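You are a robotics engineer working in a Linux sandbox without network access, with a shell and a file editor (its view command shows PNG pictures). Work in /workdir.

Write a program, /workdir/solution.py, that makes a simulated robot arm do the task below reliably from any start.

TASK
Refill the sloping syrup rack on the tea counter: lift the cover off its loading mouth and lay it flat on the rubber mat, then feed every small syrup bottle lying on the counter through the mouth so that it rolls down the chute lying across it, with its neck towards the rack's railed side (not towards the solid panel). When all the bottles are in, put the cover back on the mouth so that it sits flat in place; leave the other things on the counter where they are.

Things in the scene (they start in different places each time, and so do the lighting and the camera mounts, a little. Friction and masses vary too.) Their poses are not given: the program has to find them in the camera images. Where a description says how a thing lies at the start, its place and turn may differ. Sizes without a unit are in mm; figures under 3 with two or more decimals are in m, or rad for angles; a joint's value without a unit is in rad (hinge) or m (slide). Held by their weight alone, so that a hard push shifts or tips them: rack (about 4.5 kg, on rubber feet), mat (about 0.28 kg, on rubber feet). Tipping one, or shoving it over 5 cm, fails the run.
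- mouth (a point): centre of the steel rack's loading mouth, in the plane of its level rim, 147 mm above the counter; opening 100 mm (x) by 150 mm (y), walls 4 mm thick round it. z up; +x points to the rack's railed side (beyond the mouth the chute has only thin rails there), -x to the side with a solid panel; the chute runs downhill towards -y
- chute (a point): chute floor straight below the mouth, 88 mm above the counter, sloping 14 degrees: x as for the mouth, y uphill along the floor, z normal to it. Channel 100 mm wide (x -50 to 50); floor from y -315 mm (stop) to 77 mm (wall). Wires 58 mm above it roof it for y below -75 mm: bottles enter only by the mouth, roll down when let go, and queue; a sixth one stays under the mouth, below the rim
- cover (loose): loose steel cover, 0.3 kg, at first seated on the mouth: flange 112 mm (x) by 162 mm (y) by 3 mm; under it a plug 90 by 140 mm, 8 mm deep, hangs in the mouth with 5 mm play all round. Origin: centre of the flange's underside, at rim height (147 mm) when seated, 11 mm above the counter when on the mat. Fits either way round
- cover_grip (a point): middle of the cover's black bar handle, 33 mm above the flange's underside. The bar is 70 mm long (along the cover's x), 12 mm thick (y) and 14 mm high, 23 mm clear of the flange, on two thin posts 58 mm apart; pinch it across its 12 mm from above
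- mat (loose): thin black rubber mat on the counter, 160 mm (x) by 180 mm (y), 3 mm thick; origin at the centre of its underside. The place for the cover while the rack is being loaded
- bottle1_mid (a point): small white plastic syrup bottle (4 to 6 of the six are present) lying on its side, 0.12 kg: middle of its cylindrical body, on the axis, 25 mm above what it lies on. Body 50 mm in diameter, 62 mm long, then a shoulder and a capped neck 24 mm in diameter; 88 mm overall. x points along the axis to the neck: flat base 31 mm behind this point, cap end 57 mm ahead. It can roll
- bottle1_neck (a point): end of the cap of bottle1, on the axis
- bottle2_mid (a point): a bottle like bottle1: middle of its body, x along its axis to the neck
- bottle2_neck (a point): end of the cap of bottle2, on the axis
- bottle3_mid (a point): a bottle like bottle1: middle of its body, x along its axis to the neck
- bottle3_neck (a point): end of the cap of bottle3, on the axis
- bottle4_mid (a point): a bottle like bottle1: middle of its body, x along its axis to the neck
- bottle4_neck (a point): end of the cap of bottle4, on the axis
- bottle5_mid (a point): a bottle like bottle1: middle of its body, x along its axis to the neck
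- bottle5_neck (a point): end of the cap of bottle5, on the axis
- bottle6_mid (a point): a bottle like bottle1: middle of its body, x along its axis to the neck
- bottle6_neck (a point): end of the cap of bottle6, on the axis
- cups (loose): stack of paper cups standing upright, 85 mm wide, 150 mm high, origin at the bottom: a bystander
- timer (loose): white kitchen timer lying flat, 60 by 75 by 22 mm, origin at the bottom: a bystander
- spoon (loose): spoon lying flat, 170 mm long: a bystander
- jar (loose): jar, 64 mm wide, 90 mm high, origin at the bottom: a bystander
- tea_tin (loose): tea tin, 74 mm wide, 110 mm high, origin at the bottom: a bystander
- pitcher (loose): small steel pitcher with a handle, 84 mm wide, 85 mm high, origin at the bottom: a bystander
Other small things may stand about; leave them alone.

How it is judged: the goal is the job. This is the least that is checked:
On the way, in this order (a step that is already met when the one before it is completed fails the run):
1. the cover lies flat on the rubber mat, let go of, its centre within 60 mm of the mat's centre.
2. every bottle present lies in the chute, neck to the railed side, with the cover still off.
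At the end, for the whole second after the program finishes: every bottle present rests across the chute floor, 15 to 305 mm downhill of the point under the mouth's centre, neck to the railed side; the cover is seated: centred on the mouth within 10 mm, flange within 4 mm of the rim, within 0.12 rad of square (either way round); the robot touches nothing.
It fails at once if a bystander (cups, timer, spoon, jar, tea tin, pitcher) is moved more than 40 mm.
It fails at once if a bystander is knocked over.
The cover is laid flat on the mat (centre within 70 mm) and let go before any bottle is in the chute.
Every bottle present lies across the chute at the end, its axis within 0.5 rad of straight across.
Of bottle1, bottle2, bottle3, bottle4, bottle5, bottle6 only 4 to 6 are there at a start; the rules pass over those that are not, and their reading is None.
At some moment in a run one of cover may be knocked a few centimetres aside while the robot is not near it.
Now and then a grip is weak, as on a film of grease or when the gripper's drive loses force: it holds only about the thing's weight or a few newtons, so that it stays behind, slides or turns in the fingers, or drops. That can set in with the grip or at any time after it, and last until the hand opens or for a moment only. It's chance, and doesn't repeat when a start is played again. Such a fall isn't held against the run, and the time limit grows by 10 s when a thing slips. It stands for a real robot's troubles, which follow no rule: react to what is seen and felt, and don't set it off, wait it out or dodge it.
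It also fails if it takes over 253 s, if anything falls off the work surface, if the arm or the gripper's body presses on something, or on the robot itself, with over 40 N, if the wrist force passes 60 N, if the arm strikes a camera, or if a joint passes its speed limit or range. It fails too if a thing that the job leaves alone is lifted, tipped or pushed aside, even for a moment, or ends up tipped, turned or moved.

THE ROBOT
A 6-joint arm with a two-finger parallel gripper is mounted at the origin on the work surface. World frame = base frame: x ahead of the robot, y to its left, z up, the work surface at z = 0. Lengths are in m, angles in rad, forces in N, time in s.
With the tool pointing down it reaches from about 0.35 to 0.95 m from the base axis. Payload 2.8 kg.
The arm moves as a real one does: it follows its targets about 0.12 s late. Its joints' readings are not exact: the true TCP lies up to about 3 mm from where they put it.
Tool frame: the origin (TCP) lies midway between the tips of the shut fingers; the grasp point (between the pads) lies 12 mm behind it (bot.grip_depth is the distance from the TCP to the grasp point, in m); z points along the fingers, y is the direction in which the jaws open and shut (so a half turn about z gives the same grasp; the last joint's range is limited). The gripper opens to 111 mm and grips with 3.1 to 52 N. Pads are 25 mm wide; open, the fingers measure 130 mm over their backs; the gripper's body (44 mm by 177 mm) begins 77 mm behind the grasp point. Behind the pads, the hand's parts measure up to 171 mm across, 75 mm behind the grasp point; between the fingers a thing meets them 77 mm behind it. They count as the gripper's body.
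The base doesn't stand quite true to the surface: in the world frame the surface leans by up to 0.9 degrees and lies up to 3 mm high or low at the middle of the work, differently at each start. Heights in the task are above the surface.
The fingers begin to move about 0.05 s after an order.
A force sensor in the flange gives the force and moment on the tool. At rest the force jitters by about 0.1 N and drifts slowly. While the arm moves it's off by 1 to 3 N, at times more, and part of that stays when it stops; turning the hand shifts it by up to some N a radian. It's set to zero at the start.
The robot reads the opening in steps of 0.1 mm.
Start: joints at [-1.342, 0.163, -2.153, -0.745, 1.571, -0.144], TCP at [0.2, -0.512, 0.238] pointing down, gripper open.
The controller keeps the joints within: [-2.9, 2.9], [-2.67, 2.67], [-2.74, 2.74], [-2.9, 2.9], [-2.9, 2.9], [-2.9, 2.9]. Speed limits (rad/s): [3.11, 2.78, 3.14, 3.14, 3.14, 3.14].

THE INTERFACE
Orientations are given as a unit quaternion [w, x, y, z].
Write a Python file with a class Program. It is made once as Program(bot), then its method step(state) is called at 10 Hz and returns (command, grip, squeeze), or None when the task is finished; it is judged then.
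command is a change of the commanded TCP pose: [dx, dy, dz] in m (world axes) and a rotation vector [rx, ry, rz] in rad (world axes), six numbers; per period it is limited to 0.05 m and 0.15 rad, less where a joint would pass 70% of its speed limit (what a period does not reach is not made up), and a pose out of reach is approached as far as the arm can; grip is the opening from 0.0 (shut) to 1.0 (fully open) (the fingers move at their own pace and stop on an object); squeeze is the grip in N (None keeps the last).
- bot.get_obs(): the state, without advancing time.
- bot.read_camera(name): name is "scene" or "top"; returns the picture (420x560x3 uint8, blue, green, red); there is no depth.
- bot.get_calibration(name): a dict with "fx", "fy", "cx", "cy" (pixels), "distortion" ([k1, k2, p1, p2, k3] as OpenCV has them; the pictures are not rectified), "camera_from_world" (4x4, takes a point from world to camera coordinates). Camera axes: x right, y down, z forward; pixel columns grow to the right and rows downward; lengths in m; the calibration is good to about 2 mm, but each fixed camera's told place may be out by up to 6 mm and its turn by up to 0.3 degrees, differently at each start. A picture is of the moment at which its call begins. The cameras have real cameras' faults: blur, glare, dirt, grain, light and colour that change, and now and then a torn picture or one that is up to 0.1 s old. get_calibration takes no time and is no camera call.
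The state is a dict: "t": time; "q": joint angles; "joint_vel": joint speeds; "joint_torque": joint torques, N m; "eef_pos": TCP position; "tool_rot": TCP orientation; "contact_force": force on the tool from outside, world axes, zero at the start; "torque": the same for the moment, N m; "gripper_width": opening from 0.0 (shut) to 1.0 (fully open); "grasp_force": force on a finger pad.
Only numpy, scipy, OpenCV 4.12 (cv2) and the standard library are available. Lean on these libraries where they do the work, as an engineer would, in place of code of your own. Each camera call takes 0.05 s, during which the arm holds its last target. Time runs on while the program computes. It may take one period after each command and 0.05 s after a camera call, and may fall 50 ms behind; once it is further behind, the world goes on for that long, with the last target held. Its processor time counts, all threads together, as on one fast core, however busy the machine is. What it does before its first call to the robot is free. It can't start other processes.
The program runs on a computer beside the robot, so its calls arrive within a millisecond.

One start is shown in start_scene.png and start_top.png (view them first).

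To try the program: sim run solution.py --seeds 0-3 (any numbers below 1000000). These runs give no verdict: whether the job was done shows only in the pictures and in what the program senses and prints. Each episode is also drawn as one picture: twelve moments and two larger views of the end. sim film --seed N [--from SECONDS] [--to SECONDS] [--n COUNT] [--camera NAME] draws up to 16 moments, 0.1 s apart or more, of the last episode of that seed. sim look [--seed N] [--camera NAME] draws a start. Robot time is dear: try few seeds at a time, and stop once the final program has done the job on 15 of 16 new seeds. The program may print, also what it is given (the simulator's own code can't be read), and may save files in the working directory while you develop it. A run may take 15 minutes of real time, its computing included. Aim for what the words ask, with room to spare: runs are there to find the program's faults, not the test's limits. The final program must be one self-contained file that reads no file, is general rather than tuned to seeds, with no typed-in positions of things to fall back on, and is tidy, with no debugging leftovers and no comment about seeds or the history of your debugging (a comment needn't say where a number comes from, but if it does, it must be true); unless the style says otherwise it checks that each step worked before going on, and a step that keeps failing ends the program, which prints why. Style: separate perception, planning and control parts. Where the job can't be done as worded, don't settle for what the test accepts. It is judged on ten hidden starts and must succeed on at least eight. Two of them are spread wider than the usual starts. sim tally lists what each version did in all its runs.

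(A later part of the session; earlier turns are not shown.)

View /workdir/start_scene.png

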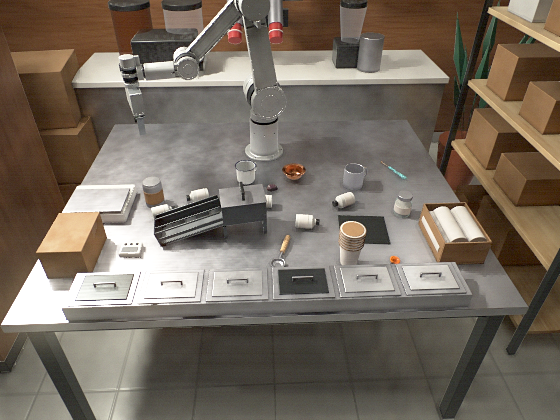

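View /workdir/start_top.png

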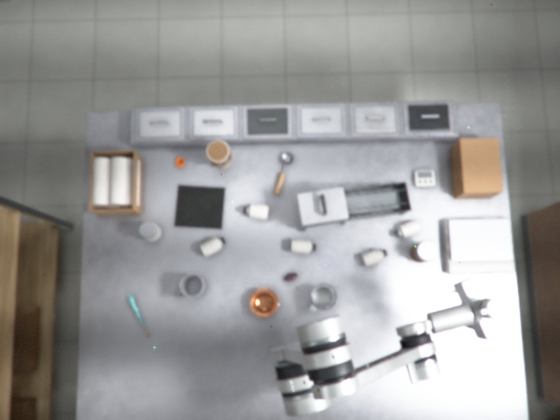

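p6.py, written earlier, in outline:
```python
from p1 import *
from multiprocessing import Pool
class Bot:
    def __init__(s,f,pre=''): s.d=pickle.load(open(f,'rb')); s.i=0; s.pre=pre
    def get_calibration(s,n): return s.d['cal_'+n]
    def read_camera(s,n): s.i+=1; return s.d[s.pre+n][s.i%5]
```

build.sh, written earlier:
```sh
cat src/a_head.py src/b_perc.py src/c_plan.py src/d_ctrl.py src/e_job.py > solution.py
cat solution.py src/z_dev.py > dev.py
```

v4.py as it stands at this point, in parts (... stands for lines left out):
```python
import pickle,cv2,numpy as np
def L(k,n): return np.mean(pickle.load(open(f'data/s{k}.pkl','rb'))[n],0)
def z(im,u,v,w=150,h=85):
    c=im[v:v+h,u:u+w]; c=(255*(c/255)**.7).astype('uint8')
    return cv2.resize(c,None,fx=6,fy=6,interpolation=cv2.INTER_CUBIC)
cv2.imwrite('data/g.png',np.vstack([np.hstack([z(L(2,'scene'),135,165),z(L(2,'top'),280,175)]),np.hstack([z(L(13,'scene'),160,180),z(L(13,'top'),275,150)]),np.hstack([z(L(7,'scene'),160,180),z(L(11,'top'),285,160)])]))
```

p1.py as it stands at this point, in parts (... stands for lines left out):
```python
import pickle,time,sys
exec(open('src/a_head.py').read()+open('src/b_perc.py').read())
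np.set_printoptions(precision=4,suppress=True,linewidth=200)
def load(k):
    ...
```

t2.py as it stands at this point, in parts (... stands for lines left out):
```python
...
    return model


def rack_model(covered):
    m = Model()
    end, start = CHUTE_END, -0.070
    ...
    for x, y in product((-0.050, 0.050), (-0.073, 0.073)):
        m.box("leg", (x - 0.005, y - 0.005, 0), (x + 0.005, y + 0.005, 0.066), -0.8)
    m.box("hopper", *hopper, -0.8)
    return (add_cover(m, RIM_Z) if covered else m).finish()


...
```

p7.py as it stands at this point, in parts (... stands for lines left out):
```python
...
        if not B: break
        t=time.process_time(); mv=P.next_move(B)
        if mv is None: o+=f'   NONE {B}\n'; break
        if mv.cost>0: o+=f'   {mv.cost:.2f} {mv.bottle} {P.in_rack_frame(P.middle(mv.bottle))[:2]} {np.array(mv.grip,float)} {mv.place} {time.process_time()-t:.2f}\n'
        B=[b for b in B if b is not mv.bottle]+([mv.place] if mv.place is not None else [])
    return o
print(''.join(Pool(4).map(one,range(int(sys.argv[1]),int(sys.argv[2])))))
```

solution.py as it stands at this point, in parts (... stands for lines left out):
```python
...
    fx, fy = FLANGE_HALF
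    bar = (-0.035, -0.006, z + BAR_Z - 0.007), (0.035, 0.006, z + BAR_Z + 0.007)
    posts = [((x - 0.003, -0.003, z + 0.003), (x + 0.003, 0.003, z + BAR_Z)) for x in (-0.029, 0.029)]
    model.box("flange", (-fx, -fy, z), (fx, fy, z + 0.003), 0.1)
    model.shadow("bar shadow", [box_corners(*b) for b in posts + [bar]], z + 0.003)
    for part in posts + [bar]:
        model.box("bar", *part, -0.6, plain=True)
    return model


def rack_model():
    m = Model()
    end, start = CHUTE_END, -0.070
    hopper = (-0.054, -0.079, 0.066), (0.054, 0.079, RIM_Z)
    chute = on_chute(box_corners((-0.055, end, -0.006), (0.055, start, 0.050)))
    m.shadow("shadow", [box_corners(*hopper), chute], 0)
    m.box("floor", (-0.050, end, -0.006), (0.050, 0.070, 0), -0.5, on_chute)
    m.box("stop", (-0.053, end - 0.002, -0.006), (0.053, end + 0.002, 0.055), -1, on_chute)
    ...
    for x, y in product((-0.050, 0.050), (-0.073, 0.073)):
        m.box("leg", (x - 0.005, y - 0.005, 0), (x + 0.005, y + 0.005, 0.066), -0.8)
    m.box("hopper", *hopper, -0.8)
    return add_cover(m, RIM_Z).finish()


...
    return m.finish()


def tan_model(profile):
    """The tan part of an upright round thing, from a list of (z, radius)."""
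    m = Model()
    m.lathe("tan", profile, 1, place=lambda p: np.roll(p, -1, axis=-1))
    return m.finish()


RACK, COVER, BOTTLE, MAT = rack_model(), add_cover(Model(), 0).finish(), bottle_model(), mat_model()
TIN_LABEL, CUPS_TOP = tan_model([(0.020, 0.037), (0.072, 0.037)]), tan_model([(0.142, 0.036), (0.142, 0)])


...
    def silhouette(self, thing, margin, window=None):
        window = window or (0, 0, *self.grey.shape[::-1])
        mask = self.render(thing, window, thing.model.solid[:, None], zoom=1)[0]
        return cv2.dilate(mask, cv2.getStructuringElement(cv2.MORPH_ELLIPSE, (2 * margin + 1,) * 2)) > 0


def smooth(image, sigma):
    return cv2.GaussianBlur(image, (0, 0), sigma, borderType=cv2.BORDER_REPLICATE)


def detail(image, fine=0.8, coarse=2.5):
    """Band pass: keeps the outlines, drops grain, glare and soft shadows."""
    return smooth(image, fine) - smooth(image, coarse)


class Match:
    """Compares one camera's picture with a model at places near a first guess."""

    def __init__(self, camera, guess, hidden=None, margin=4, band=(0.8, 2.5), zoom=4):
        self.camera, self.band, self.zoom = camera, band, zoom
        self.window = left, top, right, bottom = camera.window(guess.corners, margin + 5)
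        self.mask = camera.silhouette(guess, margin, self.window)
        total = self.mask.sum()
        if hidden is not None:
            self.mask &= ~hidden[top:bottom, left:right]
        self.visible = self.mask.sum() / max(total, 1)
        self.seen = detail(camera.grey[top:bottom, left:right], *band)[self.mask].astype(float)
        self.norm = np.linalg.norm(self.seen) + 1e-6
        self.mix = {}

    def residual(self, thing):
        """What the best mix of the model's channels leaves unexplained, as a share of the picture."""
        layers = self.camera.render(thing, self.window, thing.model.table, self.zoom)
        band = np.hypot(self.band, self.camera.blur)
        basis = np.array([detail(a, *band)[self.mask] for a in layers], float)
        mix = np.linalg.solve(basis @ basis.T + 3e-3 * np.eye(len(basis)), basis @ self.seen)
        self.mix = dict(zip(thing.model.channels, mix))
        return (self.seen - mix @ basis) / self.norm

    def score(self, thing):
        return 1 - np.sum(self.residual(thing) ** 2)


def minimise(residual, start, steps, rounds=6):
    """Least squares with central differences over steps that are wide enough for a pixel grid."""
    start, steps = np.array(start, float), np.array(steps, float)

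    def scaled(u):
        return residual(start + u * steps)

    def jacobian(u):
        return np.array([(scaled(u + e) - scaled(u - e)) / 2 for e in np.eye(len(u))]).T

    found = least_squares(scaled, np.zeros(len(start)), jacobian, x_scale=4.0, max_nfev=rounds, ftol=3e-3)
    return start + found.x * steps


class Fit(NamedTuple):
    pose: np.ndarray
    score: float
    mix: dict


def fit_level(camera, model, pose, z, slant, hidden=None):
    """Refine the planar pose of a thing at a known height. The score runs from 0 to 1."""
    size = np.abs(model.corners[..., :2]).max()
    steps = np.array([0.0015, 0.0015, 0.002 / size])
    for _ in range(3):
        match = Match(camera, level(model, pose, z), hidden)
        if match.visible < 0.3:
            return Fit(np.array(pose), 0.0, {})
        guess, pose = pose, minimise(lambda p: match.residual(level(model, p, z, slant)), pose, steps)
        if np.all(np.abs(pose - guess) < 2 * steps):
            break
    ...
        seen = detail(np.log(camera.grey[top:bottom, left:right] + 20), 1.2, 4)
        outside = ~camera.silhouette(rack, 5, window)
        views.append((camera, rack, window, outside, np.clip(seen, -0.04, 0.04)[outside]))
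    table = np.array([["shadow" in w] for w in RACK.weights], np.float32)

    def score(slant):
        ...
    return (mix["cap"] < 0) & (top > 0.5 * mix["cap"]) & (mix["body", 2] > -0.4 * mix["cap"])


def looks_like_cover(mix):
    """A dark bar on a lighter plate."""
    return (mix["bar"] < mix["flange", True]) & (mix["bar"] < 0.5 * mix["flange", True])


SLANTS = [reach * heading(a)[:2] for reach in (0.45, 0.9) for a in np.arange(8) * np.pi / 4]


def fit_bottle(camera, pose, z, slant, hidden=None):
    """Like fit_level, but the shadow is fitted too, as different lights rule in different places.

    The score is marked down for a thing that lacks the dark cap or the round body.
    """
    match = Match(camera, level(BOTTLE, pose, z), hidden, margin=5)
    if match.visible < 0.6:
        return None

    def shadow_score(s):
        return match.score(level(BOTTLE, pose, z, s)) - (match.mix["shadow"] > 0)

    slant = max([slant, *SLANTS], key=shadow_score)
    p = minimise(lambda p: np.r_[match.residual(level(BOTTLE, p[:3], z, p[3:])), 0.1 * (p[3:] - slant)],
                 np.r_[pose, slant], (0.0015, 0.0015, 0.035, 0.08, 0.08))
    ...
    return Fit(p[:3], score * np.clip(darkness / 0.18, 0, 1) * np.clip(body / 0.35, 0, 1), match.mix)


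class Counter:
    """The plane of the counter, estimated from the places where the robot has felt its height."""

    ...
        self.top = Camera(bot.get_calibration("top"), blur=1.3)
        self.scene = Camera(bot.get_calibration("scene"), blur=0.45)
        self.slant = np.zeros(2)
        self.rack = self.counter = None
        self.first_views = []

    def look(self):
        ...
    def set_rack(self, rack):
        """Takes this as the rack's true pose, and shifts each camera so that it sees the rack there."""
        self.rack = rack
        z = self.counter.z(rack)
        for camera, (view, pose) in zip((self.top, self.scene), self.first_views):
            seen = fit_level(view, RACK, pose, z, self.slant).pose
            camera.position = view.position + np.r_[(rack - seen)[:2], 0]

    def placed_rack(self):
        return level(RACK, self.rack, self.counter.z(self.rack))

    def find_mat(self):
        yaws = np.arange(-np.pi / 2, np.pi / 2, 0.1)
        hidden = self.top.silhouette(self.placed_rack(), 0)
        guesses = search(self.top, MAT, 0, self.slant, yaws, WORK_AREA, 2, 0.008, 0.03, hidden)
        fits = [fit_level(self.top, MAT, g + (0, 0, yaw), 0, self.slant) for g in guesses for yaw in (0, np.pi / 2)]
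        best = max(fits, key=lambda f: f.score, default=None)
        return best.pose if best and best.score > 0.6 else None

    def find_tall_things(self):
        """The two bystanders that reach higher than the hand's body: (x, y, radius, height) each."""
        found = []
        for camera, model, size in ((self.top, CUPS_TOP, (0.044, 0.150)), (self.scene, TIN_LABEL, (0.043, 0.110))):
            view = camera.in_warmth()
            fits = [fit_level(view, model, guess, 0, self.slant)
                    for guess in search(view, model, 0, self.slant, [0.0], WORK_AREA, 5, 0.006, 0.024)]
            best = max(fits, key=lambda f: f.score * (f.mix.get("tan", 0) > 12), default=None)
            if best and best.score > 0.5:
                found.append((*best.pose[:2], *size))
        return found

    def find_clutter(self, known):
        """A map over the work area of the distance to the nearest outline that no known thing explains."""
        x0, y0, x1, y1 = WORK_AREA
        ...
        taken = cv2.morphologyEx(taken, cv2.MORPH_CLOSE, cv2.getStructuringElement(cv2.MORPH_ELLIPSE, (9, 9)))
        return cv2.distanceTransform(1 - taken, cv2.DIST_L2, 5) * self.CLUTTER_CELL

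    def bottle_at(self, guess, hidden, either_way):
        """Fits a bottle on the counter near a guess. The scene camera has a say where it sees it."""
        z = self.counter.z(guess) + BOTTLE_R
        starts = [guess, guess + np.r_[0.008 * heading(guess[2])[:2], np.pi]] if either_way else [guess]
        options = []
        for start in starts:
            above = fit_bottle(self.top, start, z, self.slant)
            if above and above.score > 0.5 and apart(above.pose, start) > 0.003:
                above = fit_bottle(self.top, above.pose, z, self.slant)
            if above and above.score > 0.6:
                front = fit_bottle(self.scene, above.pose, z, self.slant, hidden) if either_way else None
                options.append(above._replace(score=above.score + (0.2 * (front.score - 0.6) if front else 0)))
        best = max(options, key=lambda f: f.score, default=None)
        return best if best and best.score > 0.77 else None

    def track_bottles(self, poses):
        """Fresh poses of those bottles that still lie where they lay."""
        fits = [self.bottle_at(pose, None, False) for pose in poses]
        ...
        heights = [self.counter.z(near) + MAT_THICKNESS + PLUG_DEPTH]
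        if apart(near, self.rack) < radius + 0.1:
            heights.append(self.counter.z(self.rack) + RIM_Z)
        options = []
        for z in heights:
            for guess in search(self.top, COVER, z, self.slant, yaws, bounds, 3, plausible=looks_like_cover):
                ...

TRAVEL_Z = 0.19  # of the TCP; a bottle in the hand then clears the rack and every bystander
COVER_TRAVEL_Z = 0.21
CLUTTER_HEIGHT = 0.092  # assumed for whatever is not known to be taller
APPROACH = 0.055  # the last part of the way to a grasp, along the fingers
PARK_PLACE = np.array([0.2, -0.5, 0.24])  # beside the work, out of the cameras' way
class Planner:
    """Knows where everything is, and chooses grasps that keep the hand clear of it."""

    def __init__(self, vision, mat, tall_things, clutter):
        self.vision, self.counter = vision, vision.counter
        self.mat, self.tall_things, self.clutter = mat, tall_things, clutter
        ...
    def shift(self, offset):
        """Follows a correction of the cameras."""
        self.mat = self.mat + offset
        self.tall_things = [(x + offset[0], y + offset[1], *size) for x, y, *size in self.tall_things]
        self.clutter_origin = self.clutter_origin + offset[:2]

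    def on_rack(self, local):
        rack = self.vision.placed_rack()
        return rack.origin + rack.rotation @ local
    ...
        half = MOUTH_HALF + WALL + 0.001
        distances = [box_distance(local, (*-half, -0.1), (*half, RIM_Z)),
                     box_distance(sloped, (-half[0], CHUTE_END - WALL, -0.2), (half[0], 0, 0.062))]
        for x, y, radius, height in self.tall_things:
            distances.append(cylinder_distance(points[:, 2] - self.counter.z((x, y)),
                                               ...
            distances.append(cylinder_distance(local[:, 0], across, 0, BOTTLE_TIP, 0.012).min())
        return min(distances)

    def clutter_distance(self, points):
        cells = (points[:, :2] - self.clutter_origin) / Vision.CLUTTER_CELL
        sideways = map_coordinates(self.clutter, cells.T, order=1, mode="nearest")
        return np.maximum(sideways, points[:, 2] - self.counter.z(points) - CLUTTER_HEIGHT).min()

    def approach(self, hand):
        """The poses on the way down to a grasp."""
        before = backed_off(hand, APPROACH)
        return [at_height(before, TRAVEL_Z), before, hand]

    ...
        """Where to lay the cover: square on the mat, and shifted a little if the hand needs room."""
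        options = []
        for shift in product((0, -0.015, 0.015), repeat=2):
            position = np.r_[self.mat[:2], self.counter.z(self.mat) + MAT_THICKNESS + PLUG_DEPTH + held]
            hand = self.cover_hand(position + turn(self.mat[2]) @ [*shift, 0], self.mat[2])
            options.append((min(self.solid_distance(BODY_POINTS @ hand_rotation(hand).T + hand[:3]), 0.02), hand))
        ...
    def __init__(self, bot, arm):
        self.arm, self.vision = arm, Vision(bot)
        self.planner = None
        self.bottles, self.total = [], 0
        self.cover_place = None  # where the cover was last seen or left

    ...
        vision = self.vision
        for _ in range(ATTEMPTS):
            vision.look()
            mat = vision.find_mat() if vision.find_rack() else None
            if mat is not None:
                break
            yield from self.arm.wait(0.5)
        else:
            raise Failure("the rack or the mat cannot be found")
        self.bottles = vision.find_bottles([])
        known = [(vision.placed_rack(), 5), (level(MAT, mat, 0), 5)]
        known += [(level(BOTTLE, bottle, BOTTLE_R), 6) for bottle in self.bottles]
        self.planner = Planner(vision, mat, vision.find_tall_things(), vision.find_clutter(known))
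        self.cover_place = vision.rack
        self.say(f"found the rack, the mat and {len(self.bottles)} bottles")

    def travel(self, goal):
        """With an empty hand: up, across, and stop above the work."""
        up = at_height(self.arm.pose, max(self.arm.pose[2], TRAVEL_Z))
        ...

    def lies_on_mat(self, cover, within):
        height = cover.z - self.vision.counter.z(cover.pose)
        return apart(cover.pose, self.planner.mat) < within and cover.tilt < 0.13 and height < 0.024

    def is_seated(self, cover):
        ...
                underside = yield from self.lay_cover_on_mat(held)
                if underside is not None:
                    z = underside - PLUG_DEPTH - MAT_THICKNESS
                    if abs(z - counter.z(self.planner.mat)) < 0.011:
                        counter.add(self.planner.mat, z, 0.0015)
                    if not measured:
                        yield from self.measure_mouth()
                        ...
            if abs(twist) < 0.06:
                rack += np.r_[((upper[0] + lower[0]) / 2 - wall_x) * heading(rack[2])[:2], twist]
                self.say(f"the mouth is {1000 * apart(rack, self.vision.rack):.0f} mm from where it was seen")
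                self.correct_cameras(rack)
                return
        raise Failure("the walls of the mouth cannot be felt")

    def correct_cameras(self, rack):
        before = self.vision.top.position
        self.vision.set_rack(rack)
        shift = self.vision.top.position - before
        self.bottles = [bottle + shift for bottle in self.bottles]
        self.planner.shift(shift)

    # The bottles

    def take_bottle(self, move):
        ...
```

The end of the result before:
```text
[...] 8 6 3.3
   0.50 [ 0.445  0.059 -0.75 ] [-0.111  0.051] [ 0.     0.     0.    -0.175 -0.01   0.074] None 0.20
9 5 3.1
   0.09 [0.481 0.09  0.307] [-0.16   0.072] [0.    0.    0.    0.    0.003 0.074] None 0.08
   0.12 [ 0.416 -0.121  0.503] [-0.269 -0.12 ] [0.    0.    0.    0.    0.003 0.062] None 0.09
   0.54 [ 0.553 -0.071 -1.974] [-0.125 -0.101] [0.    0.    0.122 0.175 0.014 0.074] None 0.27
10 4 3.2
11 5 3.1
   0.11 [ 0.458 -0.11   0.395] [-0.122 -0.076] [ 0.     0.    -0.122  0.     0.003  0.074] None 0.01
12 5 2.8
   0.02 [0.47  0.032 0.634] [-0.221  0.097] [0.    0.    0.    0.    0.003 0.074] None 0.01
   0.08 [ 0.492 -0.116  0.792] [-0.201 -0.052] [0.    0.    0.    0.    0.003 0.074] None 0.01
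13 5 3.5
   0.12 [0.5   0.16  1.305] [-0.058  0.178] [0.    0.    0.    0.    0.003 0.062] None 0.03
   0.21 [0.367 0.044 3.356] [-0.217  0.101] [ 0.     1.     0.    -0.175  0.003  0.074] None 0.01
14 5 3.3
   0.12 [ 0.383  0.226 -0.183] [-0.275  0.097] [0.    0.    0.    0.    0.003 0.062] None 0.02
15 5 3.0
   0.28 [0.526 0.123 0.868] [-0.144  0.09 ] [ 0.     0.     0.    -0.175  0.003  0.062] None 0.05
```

```bash
cd /workdir; cat > p8.py <<'E'
from p6 import *
exec(open('solution.py').read())
np.set_printoptions(precision=3,suppress=True,linewidth=200)
def one(k):
    v=Vision(Bot(f'data/s{k}.pkl')); v.look(); v.find_rack(); B=v.find_bottles([]); o=[]
    for b in B:
        f=fit_bottle(v.top,b,.025,v.slant); g=fit_bottle(v.scene,b,.025,v.slant,v.scene.silhouette(v.placed_rack(),2))
        M=Match(v.top,level(BOTTLE,b,.025)); u=v.top.project(np.r_[b[:2],.025]).astype(int); bg=np.median(v.top.grey[u[1]-15:u[1]+15,u[0]-15:u[0]+15])
        o.append([k,*b,f.score,g.score if g else np.nan,*(np.array(list(f.mix.values()))/bg)])
    return o
A=np.array(sum(Pool(4).map(one,range(16)),[]));print(A[np.argsort(A[:,4])[:12]]);print(np.nanpercentile(A,[0,2,5,50,100],axis=0))
E
OMP_NUM_THREADS=1 python3 p8.py; sim run dev.py --seeds 0
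```

```text
[[13.     0.367  0.044  3.356  0.746    nan -0.271  0.019 -0.614 -0.007 -0.022 -0.46 ]
 [ 0.     0.522  0.199  4.958  0.848  0.858 -0.095 -0.158 -0.114 -0.13   0.554 -0.164]
 [12.     0.522 -0.306  1.405  0.863  0.787 -0.428 -0.507 -0.129 -0.059  0.437 -0.638]
 [11.     0.435 -0.479  1.047  0.864  0.655 -0.179 -0.026 -0.138  0.195  0.406 -0.358]
 [ 3.     0.429  0.036 -0.078  0.867    nan -0.261 -0.113 -0.328  0.158  0.598 -0.295]
 [13.     0.419 -0.134 -0.746  0.872  0.828 -0.193 -0.32  -0.778  0.063  0.573 -0.274]
 [13.     0.5    0.16   1.305  0.872  0.91  -0.242 -0.041 -0.279 -0.253  0.753 -0.529]
 [ 6.     0.47  -0.08   1.783  0.877    nan -0.163 -0.565  0.45   0.162  1.621 -0.371]
 [11.     0.359 -0.43   0.871  0.883  0.658 -0.224  0.056 -0.2    0.134  0.206 -0.389]
 [14.     0.499 -0.313  0.148  0.885  0.897 -0.143 -0.168 -0.166  0.487  0.59  -0.508]
 [11.     0.458 -0.11   0.395  0.886    nan -0.132 -0.042 -0.317  0.155  0.345 -0.282]
 [ 1.     0.481  0.203  0.347  0.89   0.741 -0.33  -0.264  0.058  0.099  0.547 -0.623]]
[[ 0.     0.307 -0.479 -2.293  0.746  0.533 -0.428 -0.565 -0.778 -0.437 -0.022 -0.704]
 [ 0.     0.329 -0.436 -1.948  0.856  0.542 -0.414 -0.508 -0.659 -0.377  0.26  -0.644]
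 [ 0.9    0.356 -0.433 -1.538  0.867  0.645 -0.374 -0.48  -0.518 -0.337  0.339 -0.623]
 [ 8.     0.461 -0.116  0.315  0.933  0.861 -0.217 -0.12  -0.129  0.063  0.591 -0.498]
 [15.     0.598  0.344  4.958  0.976  0.972 -0.073  0.09   0.496  0.494  1.621 -0.164]]
seed 0: ran (38.72 s, 4.52 s of it while the program computed)
  peaks (forces smoothed over 0.04 s; joint_speed as a share of its limit): {'wrist_N': 32.66, 'joint_speed': 0.37}
  printed:
    id 7470
           set_rack (array([ 0.636 , -0.0042, -0.0525]),)
      0.0 s  found the rack, the mat and 4 bottles
           find_cover Cover(pose=array([ 0.6361, -0.0032, -0.0397]), z=np.float64(0.14776327648854107), tilt=np.float64(0.06881929644318188), bar=array([ 0.6343, -0.0046,  0.1807]))
           feel t=8.9 [ 1.2243 -0.0641 18.6236] [-3.6 -0.  13.4] lever [-3. 37.]
           feel t=16.3 [ 0.3082 -0.1166 21.1321] [-14.   -7.5  31.6] lever [-4.  0.]
     31.6 s  the mouth is 2 mm from where it was seen
           set_rack (array([ 0.6377, -0.0028, -0.0412]),)
           find_cover (array([0.5712, 0.3733, 0.0583]), 0.06)
           find_cover (array([0.5712, 0.3733, 0.0583]), 0.15)
           find_cover (array([0.5712, 0.3733, 0.0583]), 0.3)
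     37.0 s  giving up: the cover cannot be found
seed 0 drawn, picture: /workdir/pics/film_20_0.png
1 run
```

```bash
cd /workdir; cat > rl.py <<'E'
import pickle,time,sys
exec(open('solution.py').read())
from p1 import tile
np.set_printoptions(precision=4,suppress=True,linewidth=200)
class B0:
    def __init__(s,d): s.d=d
    def get_calibration(s,n): return s.d['cal_'+n]
def vis(d,i):
    L=d['looks'][i]; v=Vision(B0(d))
    for c,n,p in zip((v.top,v.scene),('top','scene'),L['pos']): c.colour=L[n].astype('f')+.5; c.grey=c.colour.mean(2); c.position=p
    v.rack=L['rack']; v.slant=L['slant']
    if L['plane']: v.counter=Counter(L['plane'][0]); v.counter.plane=L['plane'][1]
    return v
def run(n): return pickle.load(open(f'data/r_{n}.pkl','rb'))
def crop(c,p,w=40,h=40,Z=5):
    u=c.project(np.array(p)).astype(int); return cv2.resize(c.colour[u[1]-h:u[1]+h,u[0]-w:u[0]+w].astype('uint8'),None,fx=Z,fy=Z,interpolation=cv2.INTER_CUBIC)
E
cat > q.py <<'E'
from rl import *
d=run('7470');v=vis(d,2);near=[.5712,.3733];r=.06;z=v.counter.z(near)+.011;print(z)
for g in search(v.top,COVER,z,v.slant,np.arange(-1.57,1.57,.13),(near[0]-r,near[1]-r,near[0]+r,near[1]+r),3,plausible=looks_like_cover):
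    f=fit_level(v.top,COVER,g,z,v.slant);print(g,f); print(v.fit_cover(f.pose,z))
cv2.imwrite('data/g.png',tile([crop(c,[*near,0],50,50,7) for c in(v.top,v.scene)],2))
E
python3 q.py
```

View /workdir/data/g.png

```text
0.01760453235067039
[ 0.5712  0.3693 -0.27  ] Fit(pose=array([ 0.574 ,  0.37  , -0.3005]), score=np.float64(0.6945884746448299), mix={('flange', False): np.float64(-441.64030304390405), ('flange', True): np.float64(55.013438790923296), 'bar shadow': np.float64(55.86029256936692), 'bar': np.float64(30.643403379449943)})
(np.float64(0.23593134138418403), Cover(pose=array([ 0.5757,  0.3732, -0.3039]), z=np.float64(0.01512800754194252), tilt=np.float64(0.015311881892424117), bar=array([0.5752, 0.3731, 0.0481])))
[0.6272 0.3293 1.29  ] Fit(pose=array([0.6273, 0.329 , 1.2876]), score=np.float64(0.41832458292780383), mix={('flange', False): np.float64(-181.877861503964), ('flange', True): np.float64(3.6006187814389157), 'bar shadow': np.float64(-76.88756888346184), 'bar': np.float64(-47.02272916114401)})
(np.float64(0.2580228468935945), Cover(pose=array([0.6276, 0.3261, 1.2654]), z=np.float64(0.01632481436947916), tilt=np.float64(0.09364825431048285), bar=array([0.6277, 0.3292, 0.0492])))
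[0.5152 0.4253 1.29  ] Fit(pose=array([0.5168, 0.4257, 1.3664]), score=np.float64(0.2454769695406518), mix={('flange', False): np.float64(5.493624579919878), ('flange', True): np.float64(-9.452710982060522), 'bar shadow': np.float64(-98.2938135308805), 'bar': np.float64(-31.333829908444987)})
(np.float64(0.2630739257960051), Cover(pose=array([0.5152, 0.4281, 1.3803]), z=np.float64(0.01459647287582363), tilt=np.float64(0.11854687269470016), bar=array([0.5186, 0.43  , 0.0474])))
```

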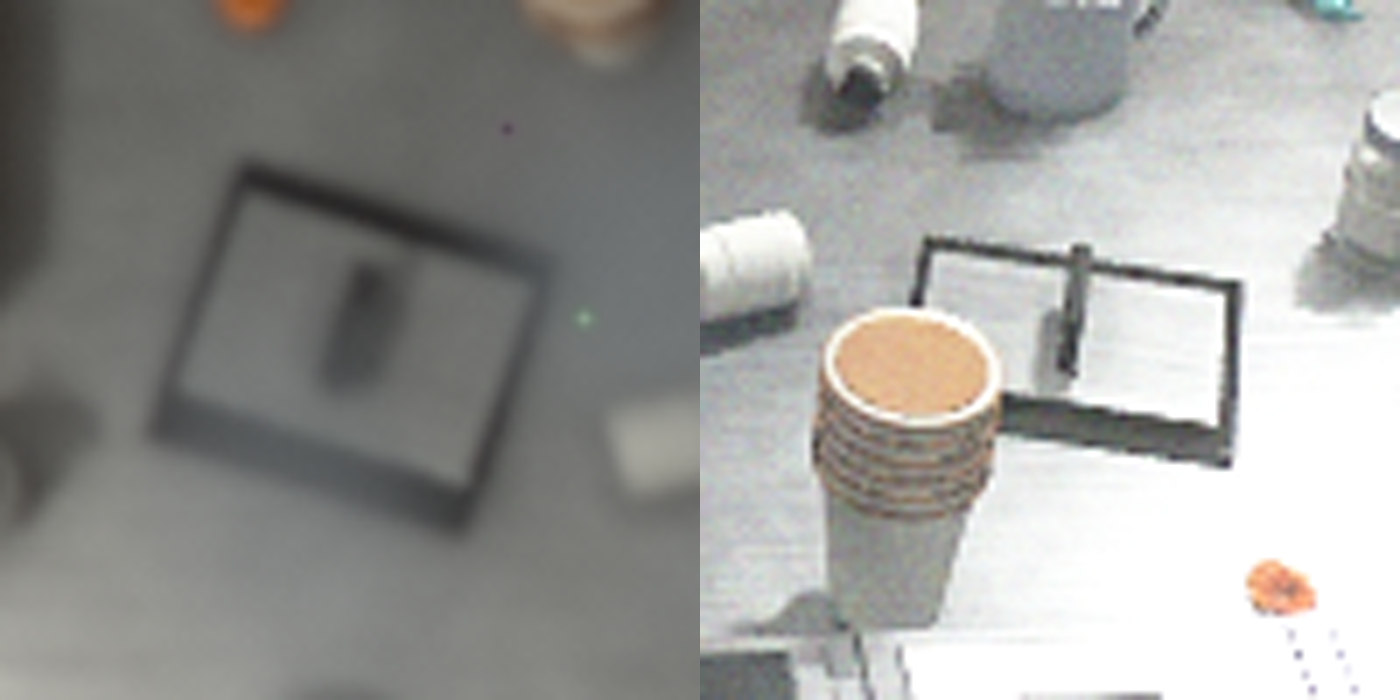

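```bash
cd /workdir; python3 - <<'E'
import re
s=open('src/b_perc.py').read()
def rep(a,b,n=1):
    global s
    assert s.count(a)>=1,a
    s=s.replace(a,b)
rep('(fx, fy, z + 0.003), 0.1)','(fx, fy, z + FLANGE_THICKNESS), 0.1, plain=True)')
rep('def rack_model():','def rack_model(covered):'); rep('add_cover(m, RIM_Z).finish()','(add_cover(m, RIM_Z) if covered else m).finish()')
rep('''def tan_model(profile):
    """The tan part of an upright round thing, from a list of (z, radius)."""
    m = Model()
    m.lathe("tan",''','''def round_model(profile):
    """An upright round thing, from a list of (z, radius)."""
    m = Model()
    m.lathe("round",''')
rep('''RACK, COVER, BOTTLE, MAT = rack_model(), add_cover(Model(), 0).finish(), bottle_model(), mat_model()
TIN_LABEL, CUPS_TOP = tan_model([(0.020, 0.037), (0.072, 0.037)]), tan_model([(0.142, 0.036), (0.142, 0)])''',
'''RACK, OPEN_RACK, COVER = rack_model(covered=True), rack_model(covered=False), add_cover(Model(), 0).finish()
BOTTLE, MAT = bottle_model(), mat_model()
TIN_LABEL, CUPS_TOP = round_model([(0.020, 0.037), (0.072, 0.037)]), round_model([(0.142, 0.036), (0.142, 0)])''')
rep('f.mix.get("tan", 0)','f.mix.get("round", 0)')
a=s.index('class Match:'); b=s.index('def minimise')
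s=s[:a]+'''class Match:
    """Compares one camera's picture with a model at places near a first guess.

    hidden: pixels to leave out. backdrop: known things behind the model.
    """

    def __init__(self, camera, guess, hidden=None, backdrop=(), margin=4, zoom=4):
        self.camera, self.zoom = camera, zoom
        self.window = left, top, right, bottom = camera.window(guess.corners, margin + 5)
        self.mask = camera.silhouette(guess, margin, self.window)
        total = self.mask.sum()
        if hidden is not None:
            self.mask &= ~hidden[top:bottom, left:right]
        self.visible = self.mask.sum() / max(total, 1)
        layers = [a for thing in backdrop for a in camera.render(thing, self.window, thing.model.table, zoom)]
        self.backdrop = [a for a in layers if a[self.mask].sum() > 10]
        grey = camera.grey[top:bottom, left:right]
        self.brightness = np.median(grey) + 1
        self.seen = detail(grey, *BAND)[self.mask].astype(float)
        self.norm = np.linalg.norm(self.seen) + 1e-6
        self.mix = {}

    def residual(self, thing):
        """What the best mix of the channels leaves unexplained, as a share of the picture.

        The mix is kept, in units of the brightness round the thing.
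        """
        table = np.c_[thing.model.table, thing.model.solid] if self.backdrop else thing.model.table
        layers = self.camera.render(thing, self.window, table, self.zoom)
        if self.backdrop:
            uncovered = 1 - layers.pop()
            layers += [a * uncovered for a in self.backdrop]
        band = np.hypot(BAND, self.camera.blur)
        basis = np.array([detail(a, *band)[self.mask] for a in layers], float)
        mix = np.linalg.solve(basis @ basis.T + 3e-3 * np.eye(len(basis)), basis @ self.seen)
        self.mix = dict(zip(thing.model.channels, mix / self.brightness))
        return (self.seen - mix @ basis) / self.norm

    def score(self, thing):
        return 1 - np.sum(self.residual(thing) ** 2)

    def best_slant(self, thing):
        """Which way the thing's shadow falls here: different lights rule in different places."""
        def score(slant):
            return self.score(thing._replace(slant=slant)) - (self.mix["shadow"] > 0)

        return max([thing.slant, *SLANTS], key=score)


'''+s[b:]
rep('def detail(image, fine=0.8, coarse=2.5):','''BAND = (0.8, 2.5)  # pixels
SLANTS = [reach * heading(a)[:2] for reach in (0.45, 0.9) for a in np.arange(8) * np.pi / 4]


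def detail(image, fine, coarse):''')
rep('f.mix.get("round", 0) > 12','f.mix.get("round", 0) > 0.1')
rep('model.shadow("bar shadow"','model.shadow("shadow"'); rep('m.shadow("shadow", [box_corners(*hopper)','m.shadow("rack shadow", [box_corners(*hopper)'); rep('["shadow" in w]','["rack shadow" in w]')
rep('def fit_level(camera, model, pose, z, slant, hidden=None):','def fit_level(camera, model, pose, z, slant, backdrop=()):')
rep('''        match = Match(camera, level(model, pose, z), hidden)
        if match.visible < 0.3:
            return Fit(np.array(pose), 0.0, {})
''','''        match = Match(camera, level(model, pose, z), backdrop=backdrop)
''')
a=s.index('def looks_like_cover'); b=s.index('class Counter')
s=s[:a]+'''def looks_like_cover(mix):
    """A dark bar on a lighter plate."""
    return mix["bar"] < mix["flange"] - 0.1


def fit_bottle(camera, pose, z, slant, hidden=None):
    """Like fit_level, but the shadow is fitted too. None where too little of the place is in sight.

    The score is marked down for a thing that lacks the dark cap.
    """
    match = Match(camera, level(BOTTLE, pose, z), hidden, margin=5)
    if match.visible < 0.6:
        return None
    slant = match.best_slant(level(BOTTLE, pose, z, slant))
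    p = minimise(lambda p: np.r_[match.residual(level(BOTTLE, p[:3], z, p[3:])), 0.1 * (p[3:] - slant)],
                 np.r_[pose, slant], (0.0015, 0.0015, 0.035, 0.08, 0.08))
    score = match.score(level(BOTTLE, p[:3], z, p[3:]))
    return Fit(p[:3], score * np.clip(-match.mix["cap"] / 0.16, 0, 1), match.mix)


'''+s[b:]
rep("if above and above.score > 0.6:",'if above and above.score > 0.6 and above.mix["body", 2] > 0.1:')
rep('''        self.rack = self.counter = None
''','''        self.rack = self.counter = self.mat = self.clutter = self.bulk = None
        self.clutter_origin = np.array(WORK_AREA[:2])
        self.bottles, self.tall_things = [], []
''')
rep('''        z = self.counter.z(rack)
        for camera, (view''','''        z, before = self.counter.z(rack), self.top.position
        for camera, (view''')
rep('''np.r_[(rack - seen)[:2], 0]

    def placed_rack(self):
        return level(RACK, self.rack, self.counter.z(self.rack))
''','''np.r_[(rack - seen)[:2], 0]
        if self.mat is not None:
            shift = self.top.position - before
            self.mat, self.bottles = self.mat + shift, [bottle + shift for bottle in self.bottles]
            self.tall_things = [thing + np.r_[shift, 0] for thing in self.tall_things]
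            self.clutter_origin = self.clutter_origin + shift[:2]

    def placed_rack(self, model=OPEN_RACK):
        return level(model, self.rack, self.counter.z(self.rack), self.slant)

    def behind_tall_things(self):
        hidden = np.zeros(self.scene.grey.shape, bool)
        for x, y, radius, height in self.tall_things:
            model = round_model([(0, radius), (height, radius), (height, 0)])
            hidden |= self.scene.silhouette(level(model, (x, y, 0), 0), 3)
        return hidden
''')
rep('''        return best.pose if best and best.score > 0.6 else None
''','''        self.mat = best.pose if best and best.score > 0.6 else None
        return self.mat is not None
''')
rep('''        found = []
        for camera, model, size''','''        self.tall_things = []
        for camera, model, size''')
rep('''                found.append((*best.pose[:2], *size))
        return found
''','''                self.tall_things.append(np.r_[best.pose[:2], size])
''')
a=s.index('    def find_clutter'); b=s.index('    def bottle_at')
s=s[:a]+'''    def find_clutter(self):
        """Maps of the distance to the outlines that no known thing explains, and to the bulky ones of them."""
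        x0, y0, x1, y1 = WORK_AREA
        edges = sum(np.hypot(*np.gradient(smooth(np.log(self.top.colour[..., c] + 20), 1.0))) for c in range(3)) / 3
        outline = edges > 0.028
        for thing in [self.placed_rack(RACK), level(MAT, self.mat, 0)]:
            outline &= ~self.top.silhouette(thing, 5)
        for bottle in self.bottles:
            outline &= ~self.top.silhouette(level(BOTTLE, bottle, BOTTLE_R), 6)
        xs, ys = np.arange(x0, x1, self.CLUTTER_CELL), np.arange(y0, y1, self.CLUTTER_CELL)
        pixels = self.top.project(np.stack(np.broadcast_arrays(xs[:, None], ys[None, :], 0.03), axis=-1))
        taken = cv2.remap(outline.astype(np.uint8), pixels.astype(np.float32), None, cv2.INTER_NEAREST)
        taken = cv2.morphologyEx(taken, cv2.MORPH_OPEN, np.ones((2, 2)))
        taken = cv2.morphologyEx(taken, cv2.MORPH_CLOSE, disc(7))
        bulky = cv2.morphologyEx(taken, cv2.MORPH_OPEN, disc(6))
        self.clutter, self.bulk = (cv2.distanceTransform(1 - m, cv2.DIST_L2, 5) * self.CLUTTER_CELL
                                   for m in (taken, bulky))

'''+s[b:]
rep("cv2.getStructuringElement(cv2.MORPH_ELLIPSE, (2 * margin + 1,) * 2)","disc(margin)")
rep("def smooth(image",'''def disc(radius):
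    return cv2.getStructuringElement(cv2.MORPH_ELLIPSE, (2 * radius + 1, 2 * radius + 1))


def smooth(image''')
a=s.index('    def track_bottles')
s=s[:a]+'''    def track_bottles(self):
        """Refreshes the poses of the bottles that still lie where they lay, and forgets the others."""
        fits = [(self.bottle_at(pose, None, False), pose) for pose in self.bottles]
        self.bottles = [fit.pose for fit, pose in fits if fit and apart(fit.pose, pose) < 0.008]

    def find_bottles(self):
        """Searches the counter for bottles beyond the known ones."""
        rack = self.placed_rack(RACK)
        hidden = self.scene.silhouette(rack, 2) | self.behind_tall_things()
        yaws = np.arange(-np.pi, np.pi, np.pi / 12)
        for guess in search(self.top, BOTTLE, BOTTLE_R, self.slant, yaws, WORK_AREA, 12,
                            hidden=self.top.silhouette(rack, 0), plausible=looks_like_bottle):
            local = rack.rotation.T @ (np.r_[guess[:2], 0] - rack.origin)
            in_rack = abs(local[0]) < 0.068 and CHUTE_END - 0.015 < local[1] < 0.09
            if not in_rack and all(apart(guess, b) > 0.042 for b in self.bottles):
                fit = self.bottle_at(guess, hidden, True)
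                if fit and all(apart(fit.pose, b) > 0.042 for b in self.bottles):
                    self.bottles.append(fit.pose)

    def count_in_chute(self):
        return None

    def find_cover(self, near, radius):
        """Looks for the cover on the counter and on the rack, within a radius of a place."""
        bounds = (near[0] - radius, near[1] - radius, near[0] + radius, near[1] + radius)
        yaws = np.arange(-np.pi / 2, np.pi / 2, 0.13)
        backdrop = [self.placed_rack(), level(MAT, self.mat, self.counter.z(self.mat))]
        heights = [self.counter.z(near) + MAT_THICKNESS + PLUG_DEPTH]
        if apart(near, self.rack) < radius + 0.1:
            heights.append(self.counter.z(self.rack) + RIM_Z)
        guesses = []
        for z in heights:
            for guess in search(self.top, COVER, z, self.slant, yaws, bounds, 4, plausible=looks_like_cover):
                above = fit_level(self.top, COVER, guess, z, self.slant, backdrop)
                if looks_like_cover(above.mix):
                    guesses.append((above.score, above.pose, z))
        fits = [self.fit_cover(pose, z, backdrop) for _, pose, z in sorted(guesses, key=lambda g: -g[0])[:3]]
        self.last = fits
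        score, cover = max(fits, key=lambda f: f[0], default=(0, None))
        return cover if score > 0.5 else None

    def fit_cover(self, pose, z, backdrop):
        """Fits the cover's place, height and tilt in both pictures at once. Returns the score and the Cover."""
        def placed(p, slant):
            return Placed(COVER, p[:3], Rotation.from_rotvec([p[3], p[4], 0]).as_matrix() @ turn(p[5]), slant)

        def residual(p):
            return np.concatenate([m.residual(placed(p, slant)) for m in matches] + [0.7 * p[3:5]])

        p, slant = np.r_[pose[:2], z, 0, 0, pose[2]], self.slant
        for _ in range(2):
            matches = [Match(self.top, placed(p, slant), None, backdrop),
                       Match(self.scene, placed(p, slant), self.behind_tall_things(), backdrop)]
            matches = [m for m in matches if m.visible > 0.3]
            slant = matches[0].best_slant(placed(p, slant))
            p = minimise(residual, p, (0.0015, 0.0015, 0.002, 0.03, 0.03, 0.025))
        cover = placed(p, slant)
        score = np.mean([m.score(cover) * looks_like_cover(m.mix) for m in matches])
        return score, Cover(p[[0, 1, 5]], p[2], np.hypot(p[3], p[4]), cover.origin + BAR_Z * cover.rotation[:, 2])


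'''
open('src/b_perc.py','w').write(s)

s=open('src/c_plan.py').read()
a=s.index('    def __init__(self, vision'); b=s.index('    def on_rack')
s=s[:a]+'''    def __init__(self, vision):
        self.vision, self.counter = vision, vision.counter
        self.cover = None  # while it lies on the mat
        self.blocked = []  # moves that ran into something unseen

'''+s[b:]
rep("in self.tall_things","in self.vision.tall_things")
a=s.index('    def clutter_distance'); b=s.index('    def approach')
s=s[:a]+'''    def clutter_distance(self, points):
        """To the unknown things, and to shadows that look like them."""
        cells = (points[:, :2] - self.vision.clutter_origin) / Vision.CLUTTER_CELL
        heights = points[:, 2] - self.counter.z(points)
        return min(np.maximum(map_coordinates(distances, cells.T, order=1, mode="nearest"), heights - top).min()
                   for distances, top in ((self.vision.clutter, CLUTTER_HEIGHT), (self.vision.bulk, BULK_HEIGHT)))

'''+s[b:]
rep("CLUTTER_HEIGHT = 0.092  # assumed for whatever is not known to be taller","CLUTTER_HEIGHT, BULK_HEIGHT = 0.035, 0.092  # assumed for unknown things, thin and bulky")
rep('''        options = []
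        for shift in''','''        mat, options = self.vision.mat, []
        for shift in'''); s=s.replace("self.mat[","mat[").replace("z(self.mat)","z(mat)")
open('src/c_plan.py','w').write(s)

s=open('src/e_job.py').read()
rep('''            mat = vision.find_mat() if vision.find_rack() else None
            if mat is not None:''','''            if vision.find_rack() and vision.find_mat():''')
a=s.index('        self.bottles = vision.find_bottles([])'); b=s.index('        self.cover_place = vision.rack')
s=s[:a]+'''        vision.find_tall_things()
        vision.find_bottles()
        vision.find_clutter()
        self.planner = Planner(vision)
'''+s[b:]
a=s.index('    def correct_cameras'); b=s.index('    # The bottles'); s=s[:a]+s[b:]
rep('self.correct_cameras(rack)','self.vision.set_rack(rack)')
rep('self.bottles, self.total = [], 0','self.total = 0')
s=s.replace('self.planner.mat,','self.vision.mat,').replace('self.planner.mat)','self.vision.mat)')
s=re.sub(r'( +)self.bottles = vision.find_bottles\(vision.track_bottles\(self.bottles\)\)',r'\1vision.track_bottles()\n\1vision.find_bottles()',s)
s=s.replace('self.bottles','vision.bottles')
open('src/e_job.py','w').write(s)
E
sh build.sh
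cat > q.py <<'E'
from rl import *
d=run('7470');v=vis(d,0);v.find_rack();v.find_mat();v.find_tall_things();print(v.find_cover(v.rack,.06),[f[0] for f in v.last]);m,t=v.mat,v.tall_things
v=vis(d,2);v.mat,v.tall_things=m+[.0017,.0014,0],t;near=[.5712,.3733];t=time.process_time()
print(v.find_cover(near,.06),[f[0] for f in v.last],time.process_time()-t)
E
export OMP_NUM_THREADS=1; python3 q.py
cat > p7.py <<'E'
from p6 import *
exec(open('solution.py').read())
np.set_printoptions(precision=3,suppress=True,linewidth=200)
def one(k):
    v=Vision(Bot(f'data/s{k}.pkl')); v.look(); assert v.find_rack(); assert v.find_mat(); v.find_tall_things(); t=time.process_time(); v.find_bottles(); B=v.bottles; o=f'{k} {len(B)} {len(v.tall_things)} {time.process_time()-t:.1f}'
    v.find_clutter(); P=Planner(v); c=v.find_cover(v.rack,.06); o+=f' cover {np.array([f[0] for f in v.last])} {c.pose-v.rack} {c.z:.3f} {c.tilt:.3f}\n' if c else 'NO COVER\n'
    P.cover=Cover(v.mat,.011,0,None)
    for i in range(9):
        if not B: break
        t=time.process_time(); mv=P.next_move(B)
        if mv is None: o+=f'   NONE {B}\n'; break
        if mv.cost>0.25: o+=f'   {mv.cost:.2f} {mv.bottle} {P.in_rack_frame(P.middle(mv.bottle))[:2]} {np.array(mv.grip,float)} {mv.place} {time.process_time()-t:.2f}\n'
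        B=[b for b in B if b is not mv.bottle]+([mv.place] if mv.place is not None else [])
    return o
print(''.join(Pool(4).map(one,range(int(sys.argv[1]),int(sys.argv[2])))))
E
python3 p7.py 0 16
```

```text
Cover(pose=array([ 0.6369, -0.0036, -0.0296]), z=np.float64(0.14706128382442452), tilt=np.float64(0.03381684684952444), bar=array([ 0.6369, -0.0047,  0.18  ])) [np.float64(0.4024773523447688), np.float64(0.7853750711643306), np.float64(0.22813486889009726)]
Cover(pose=array([ 0.5762,  0.3739, -0.3047]), z=np.float64(0.01889585142444707), tilt=np.float64(0.028366327167874798), bar=array([0.5754, 0.3735, 0.0519])) [np.float64(0.8693883923090734), np.float64(0.2492366454981217), np.float64(0.18642906625773414)] 1.167332483
0 4 2 3.2 cover [0.409 0.784 0.223] [0.001 0.001 0.025] 0.147 0.031
   2.38 [ 0.542 -0.048  1.779] [-0.092 -0.049] [ 1.     0.    -0.175  0.     0.013  0.106] [ 0.462 -0.048  1.779] 3.30
1 6 2 3.4 cover [0.372 0.654 0.349] [-0.001  0.001 -0.012] 0.145 0.054
2 5 2 3.4 cover [0.637 0.336 0.381] [-0.     0.     0.001] 0.144 0.083
   2.36 [0.42  0.09  0.692] [-0.104  0.102] [1.    0.    0.    0.    0.013 0.106] [0.392 0.118 0.092] 2.26
3 4 2 2.9 cover [0.761 0.434 0.315] [ 0.     0.001 -0.001] 0.147 0.040
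4 4 2 3.2 cover [0.757 0.422 0.286] [ 0.     0.    -0.012] 0.145 0.038
5 6 2 2.8 cover [0.859 0.433 0.324] [0.    0.    0.013] 0.146 0.028
6 6 2 2.7 cover [0.585 0.412 0.205] [0.001 0.001 0.042] 0.147 0.099
   0.44 [ 0.476 -0.437 -0.882] [-0.146 -0.452] [ 0.     0.    -0.122  0.175  0.003  0.062] None 0.34
   0.54 [ 0.47  -0.08   1.782] [-0.141 -0.096] [ 0.     0.    -0.244  0.     0.003  0.074] None 0.24
7 4 2 2.9 cover [0.813 0.421 0.204] [-0.001  0.    -0.003] 0.147 0.012
8 6 2 3.3 cover [0.851 0.715 0.18 ] [ 0.    -0.     0.003] 0.145 0.026
   0.58 [ 0.445  0.059 -0.752] [-0.111  0.051] [ 0.     0.     0.    -0.175 -0.01   0.074] None 0.26
9 5 2 3.0 cover [0.776 0.397 0.356] [-0.     0.001  0.019] 0.146 0.020
   0.54 [ 0.553 -0.071 -1.978] [-0.127 -0.102] [0.    0.    0.122 0.175 0.014 0.074] None 0.24
10 4 2 3.2 cover [0.413 0.719 0.251] [ 0.002 -0.001  0.025] 0.143 0.096
11 5 2 3.1 cover [0.829 0.451 0.38 ] [-0.     0.    -0.001] 0.146 0.019
12 5 2 3.0 cover [0.829 0.445 0.31 ] [ 0.001 -0.    -0.012] 0.145 0.039
13 4 2 3.0 cover [0.764 0.419 0.225] [-0.     0.     0.012] 0.145 0.023
14 5 2 3.0 cover [0.768 0.39  0.308] [ 0.     0.001 -0.024] 0.146 0.039
15 5 2 3.0 cover [0.797 0.425 0.379] [-0.     0.    -0.003] 0.145 0.052
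   0.28 [0.526 0.123 0.875] [-0.145  0.09 ] [ 0.     0.     0.    -0.175  0.003  0.062] None 0.06
```

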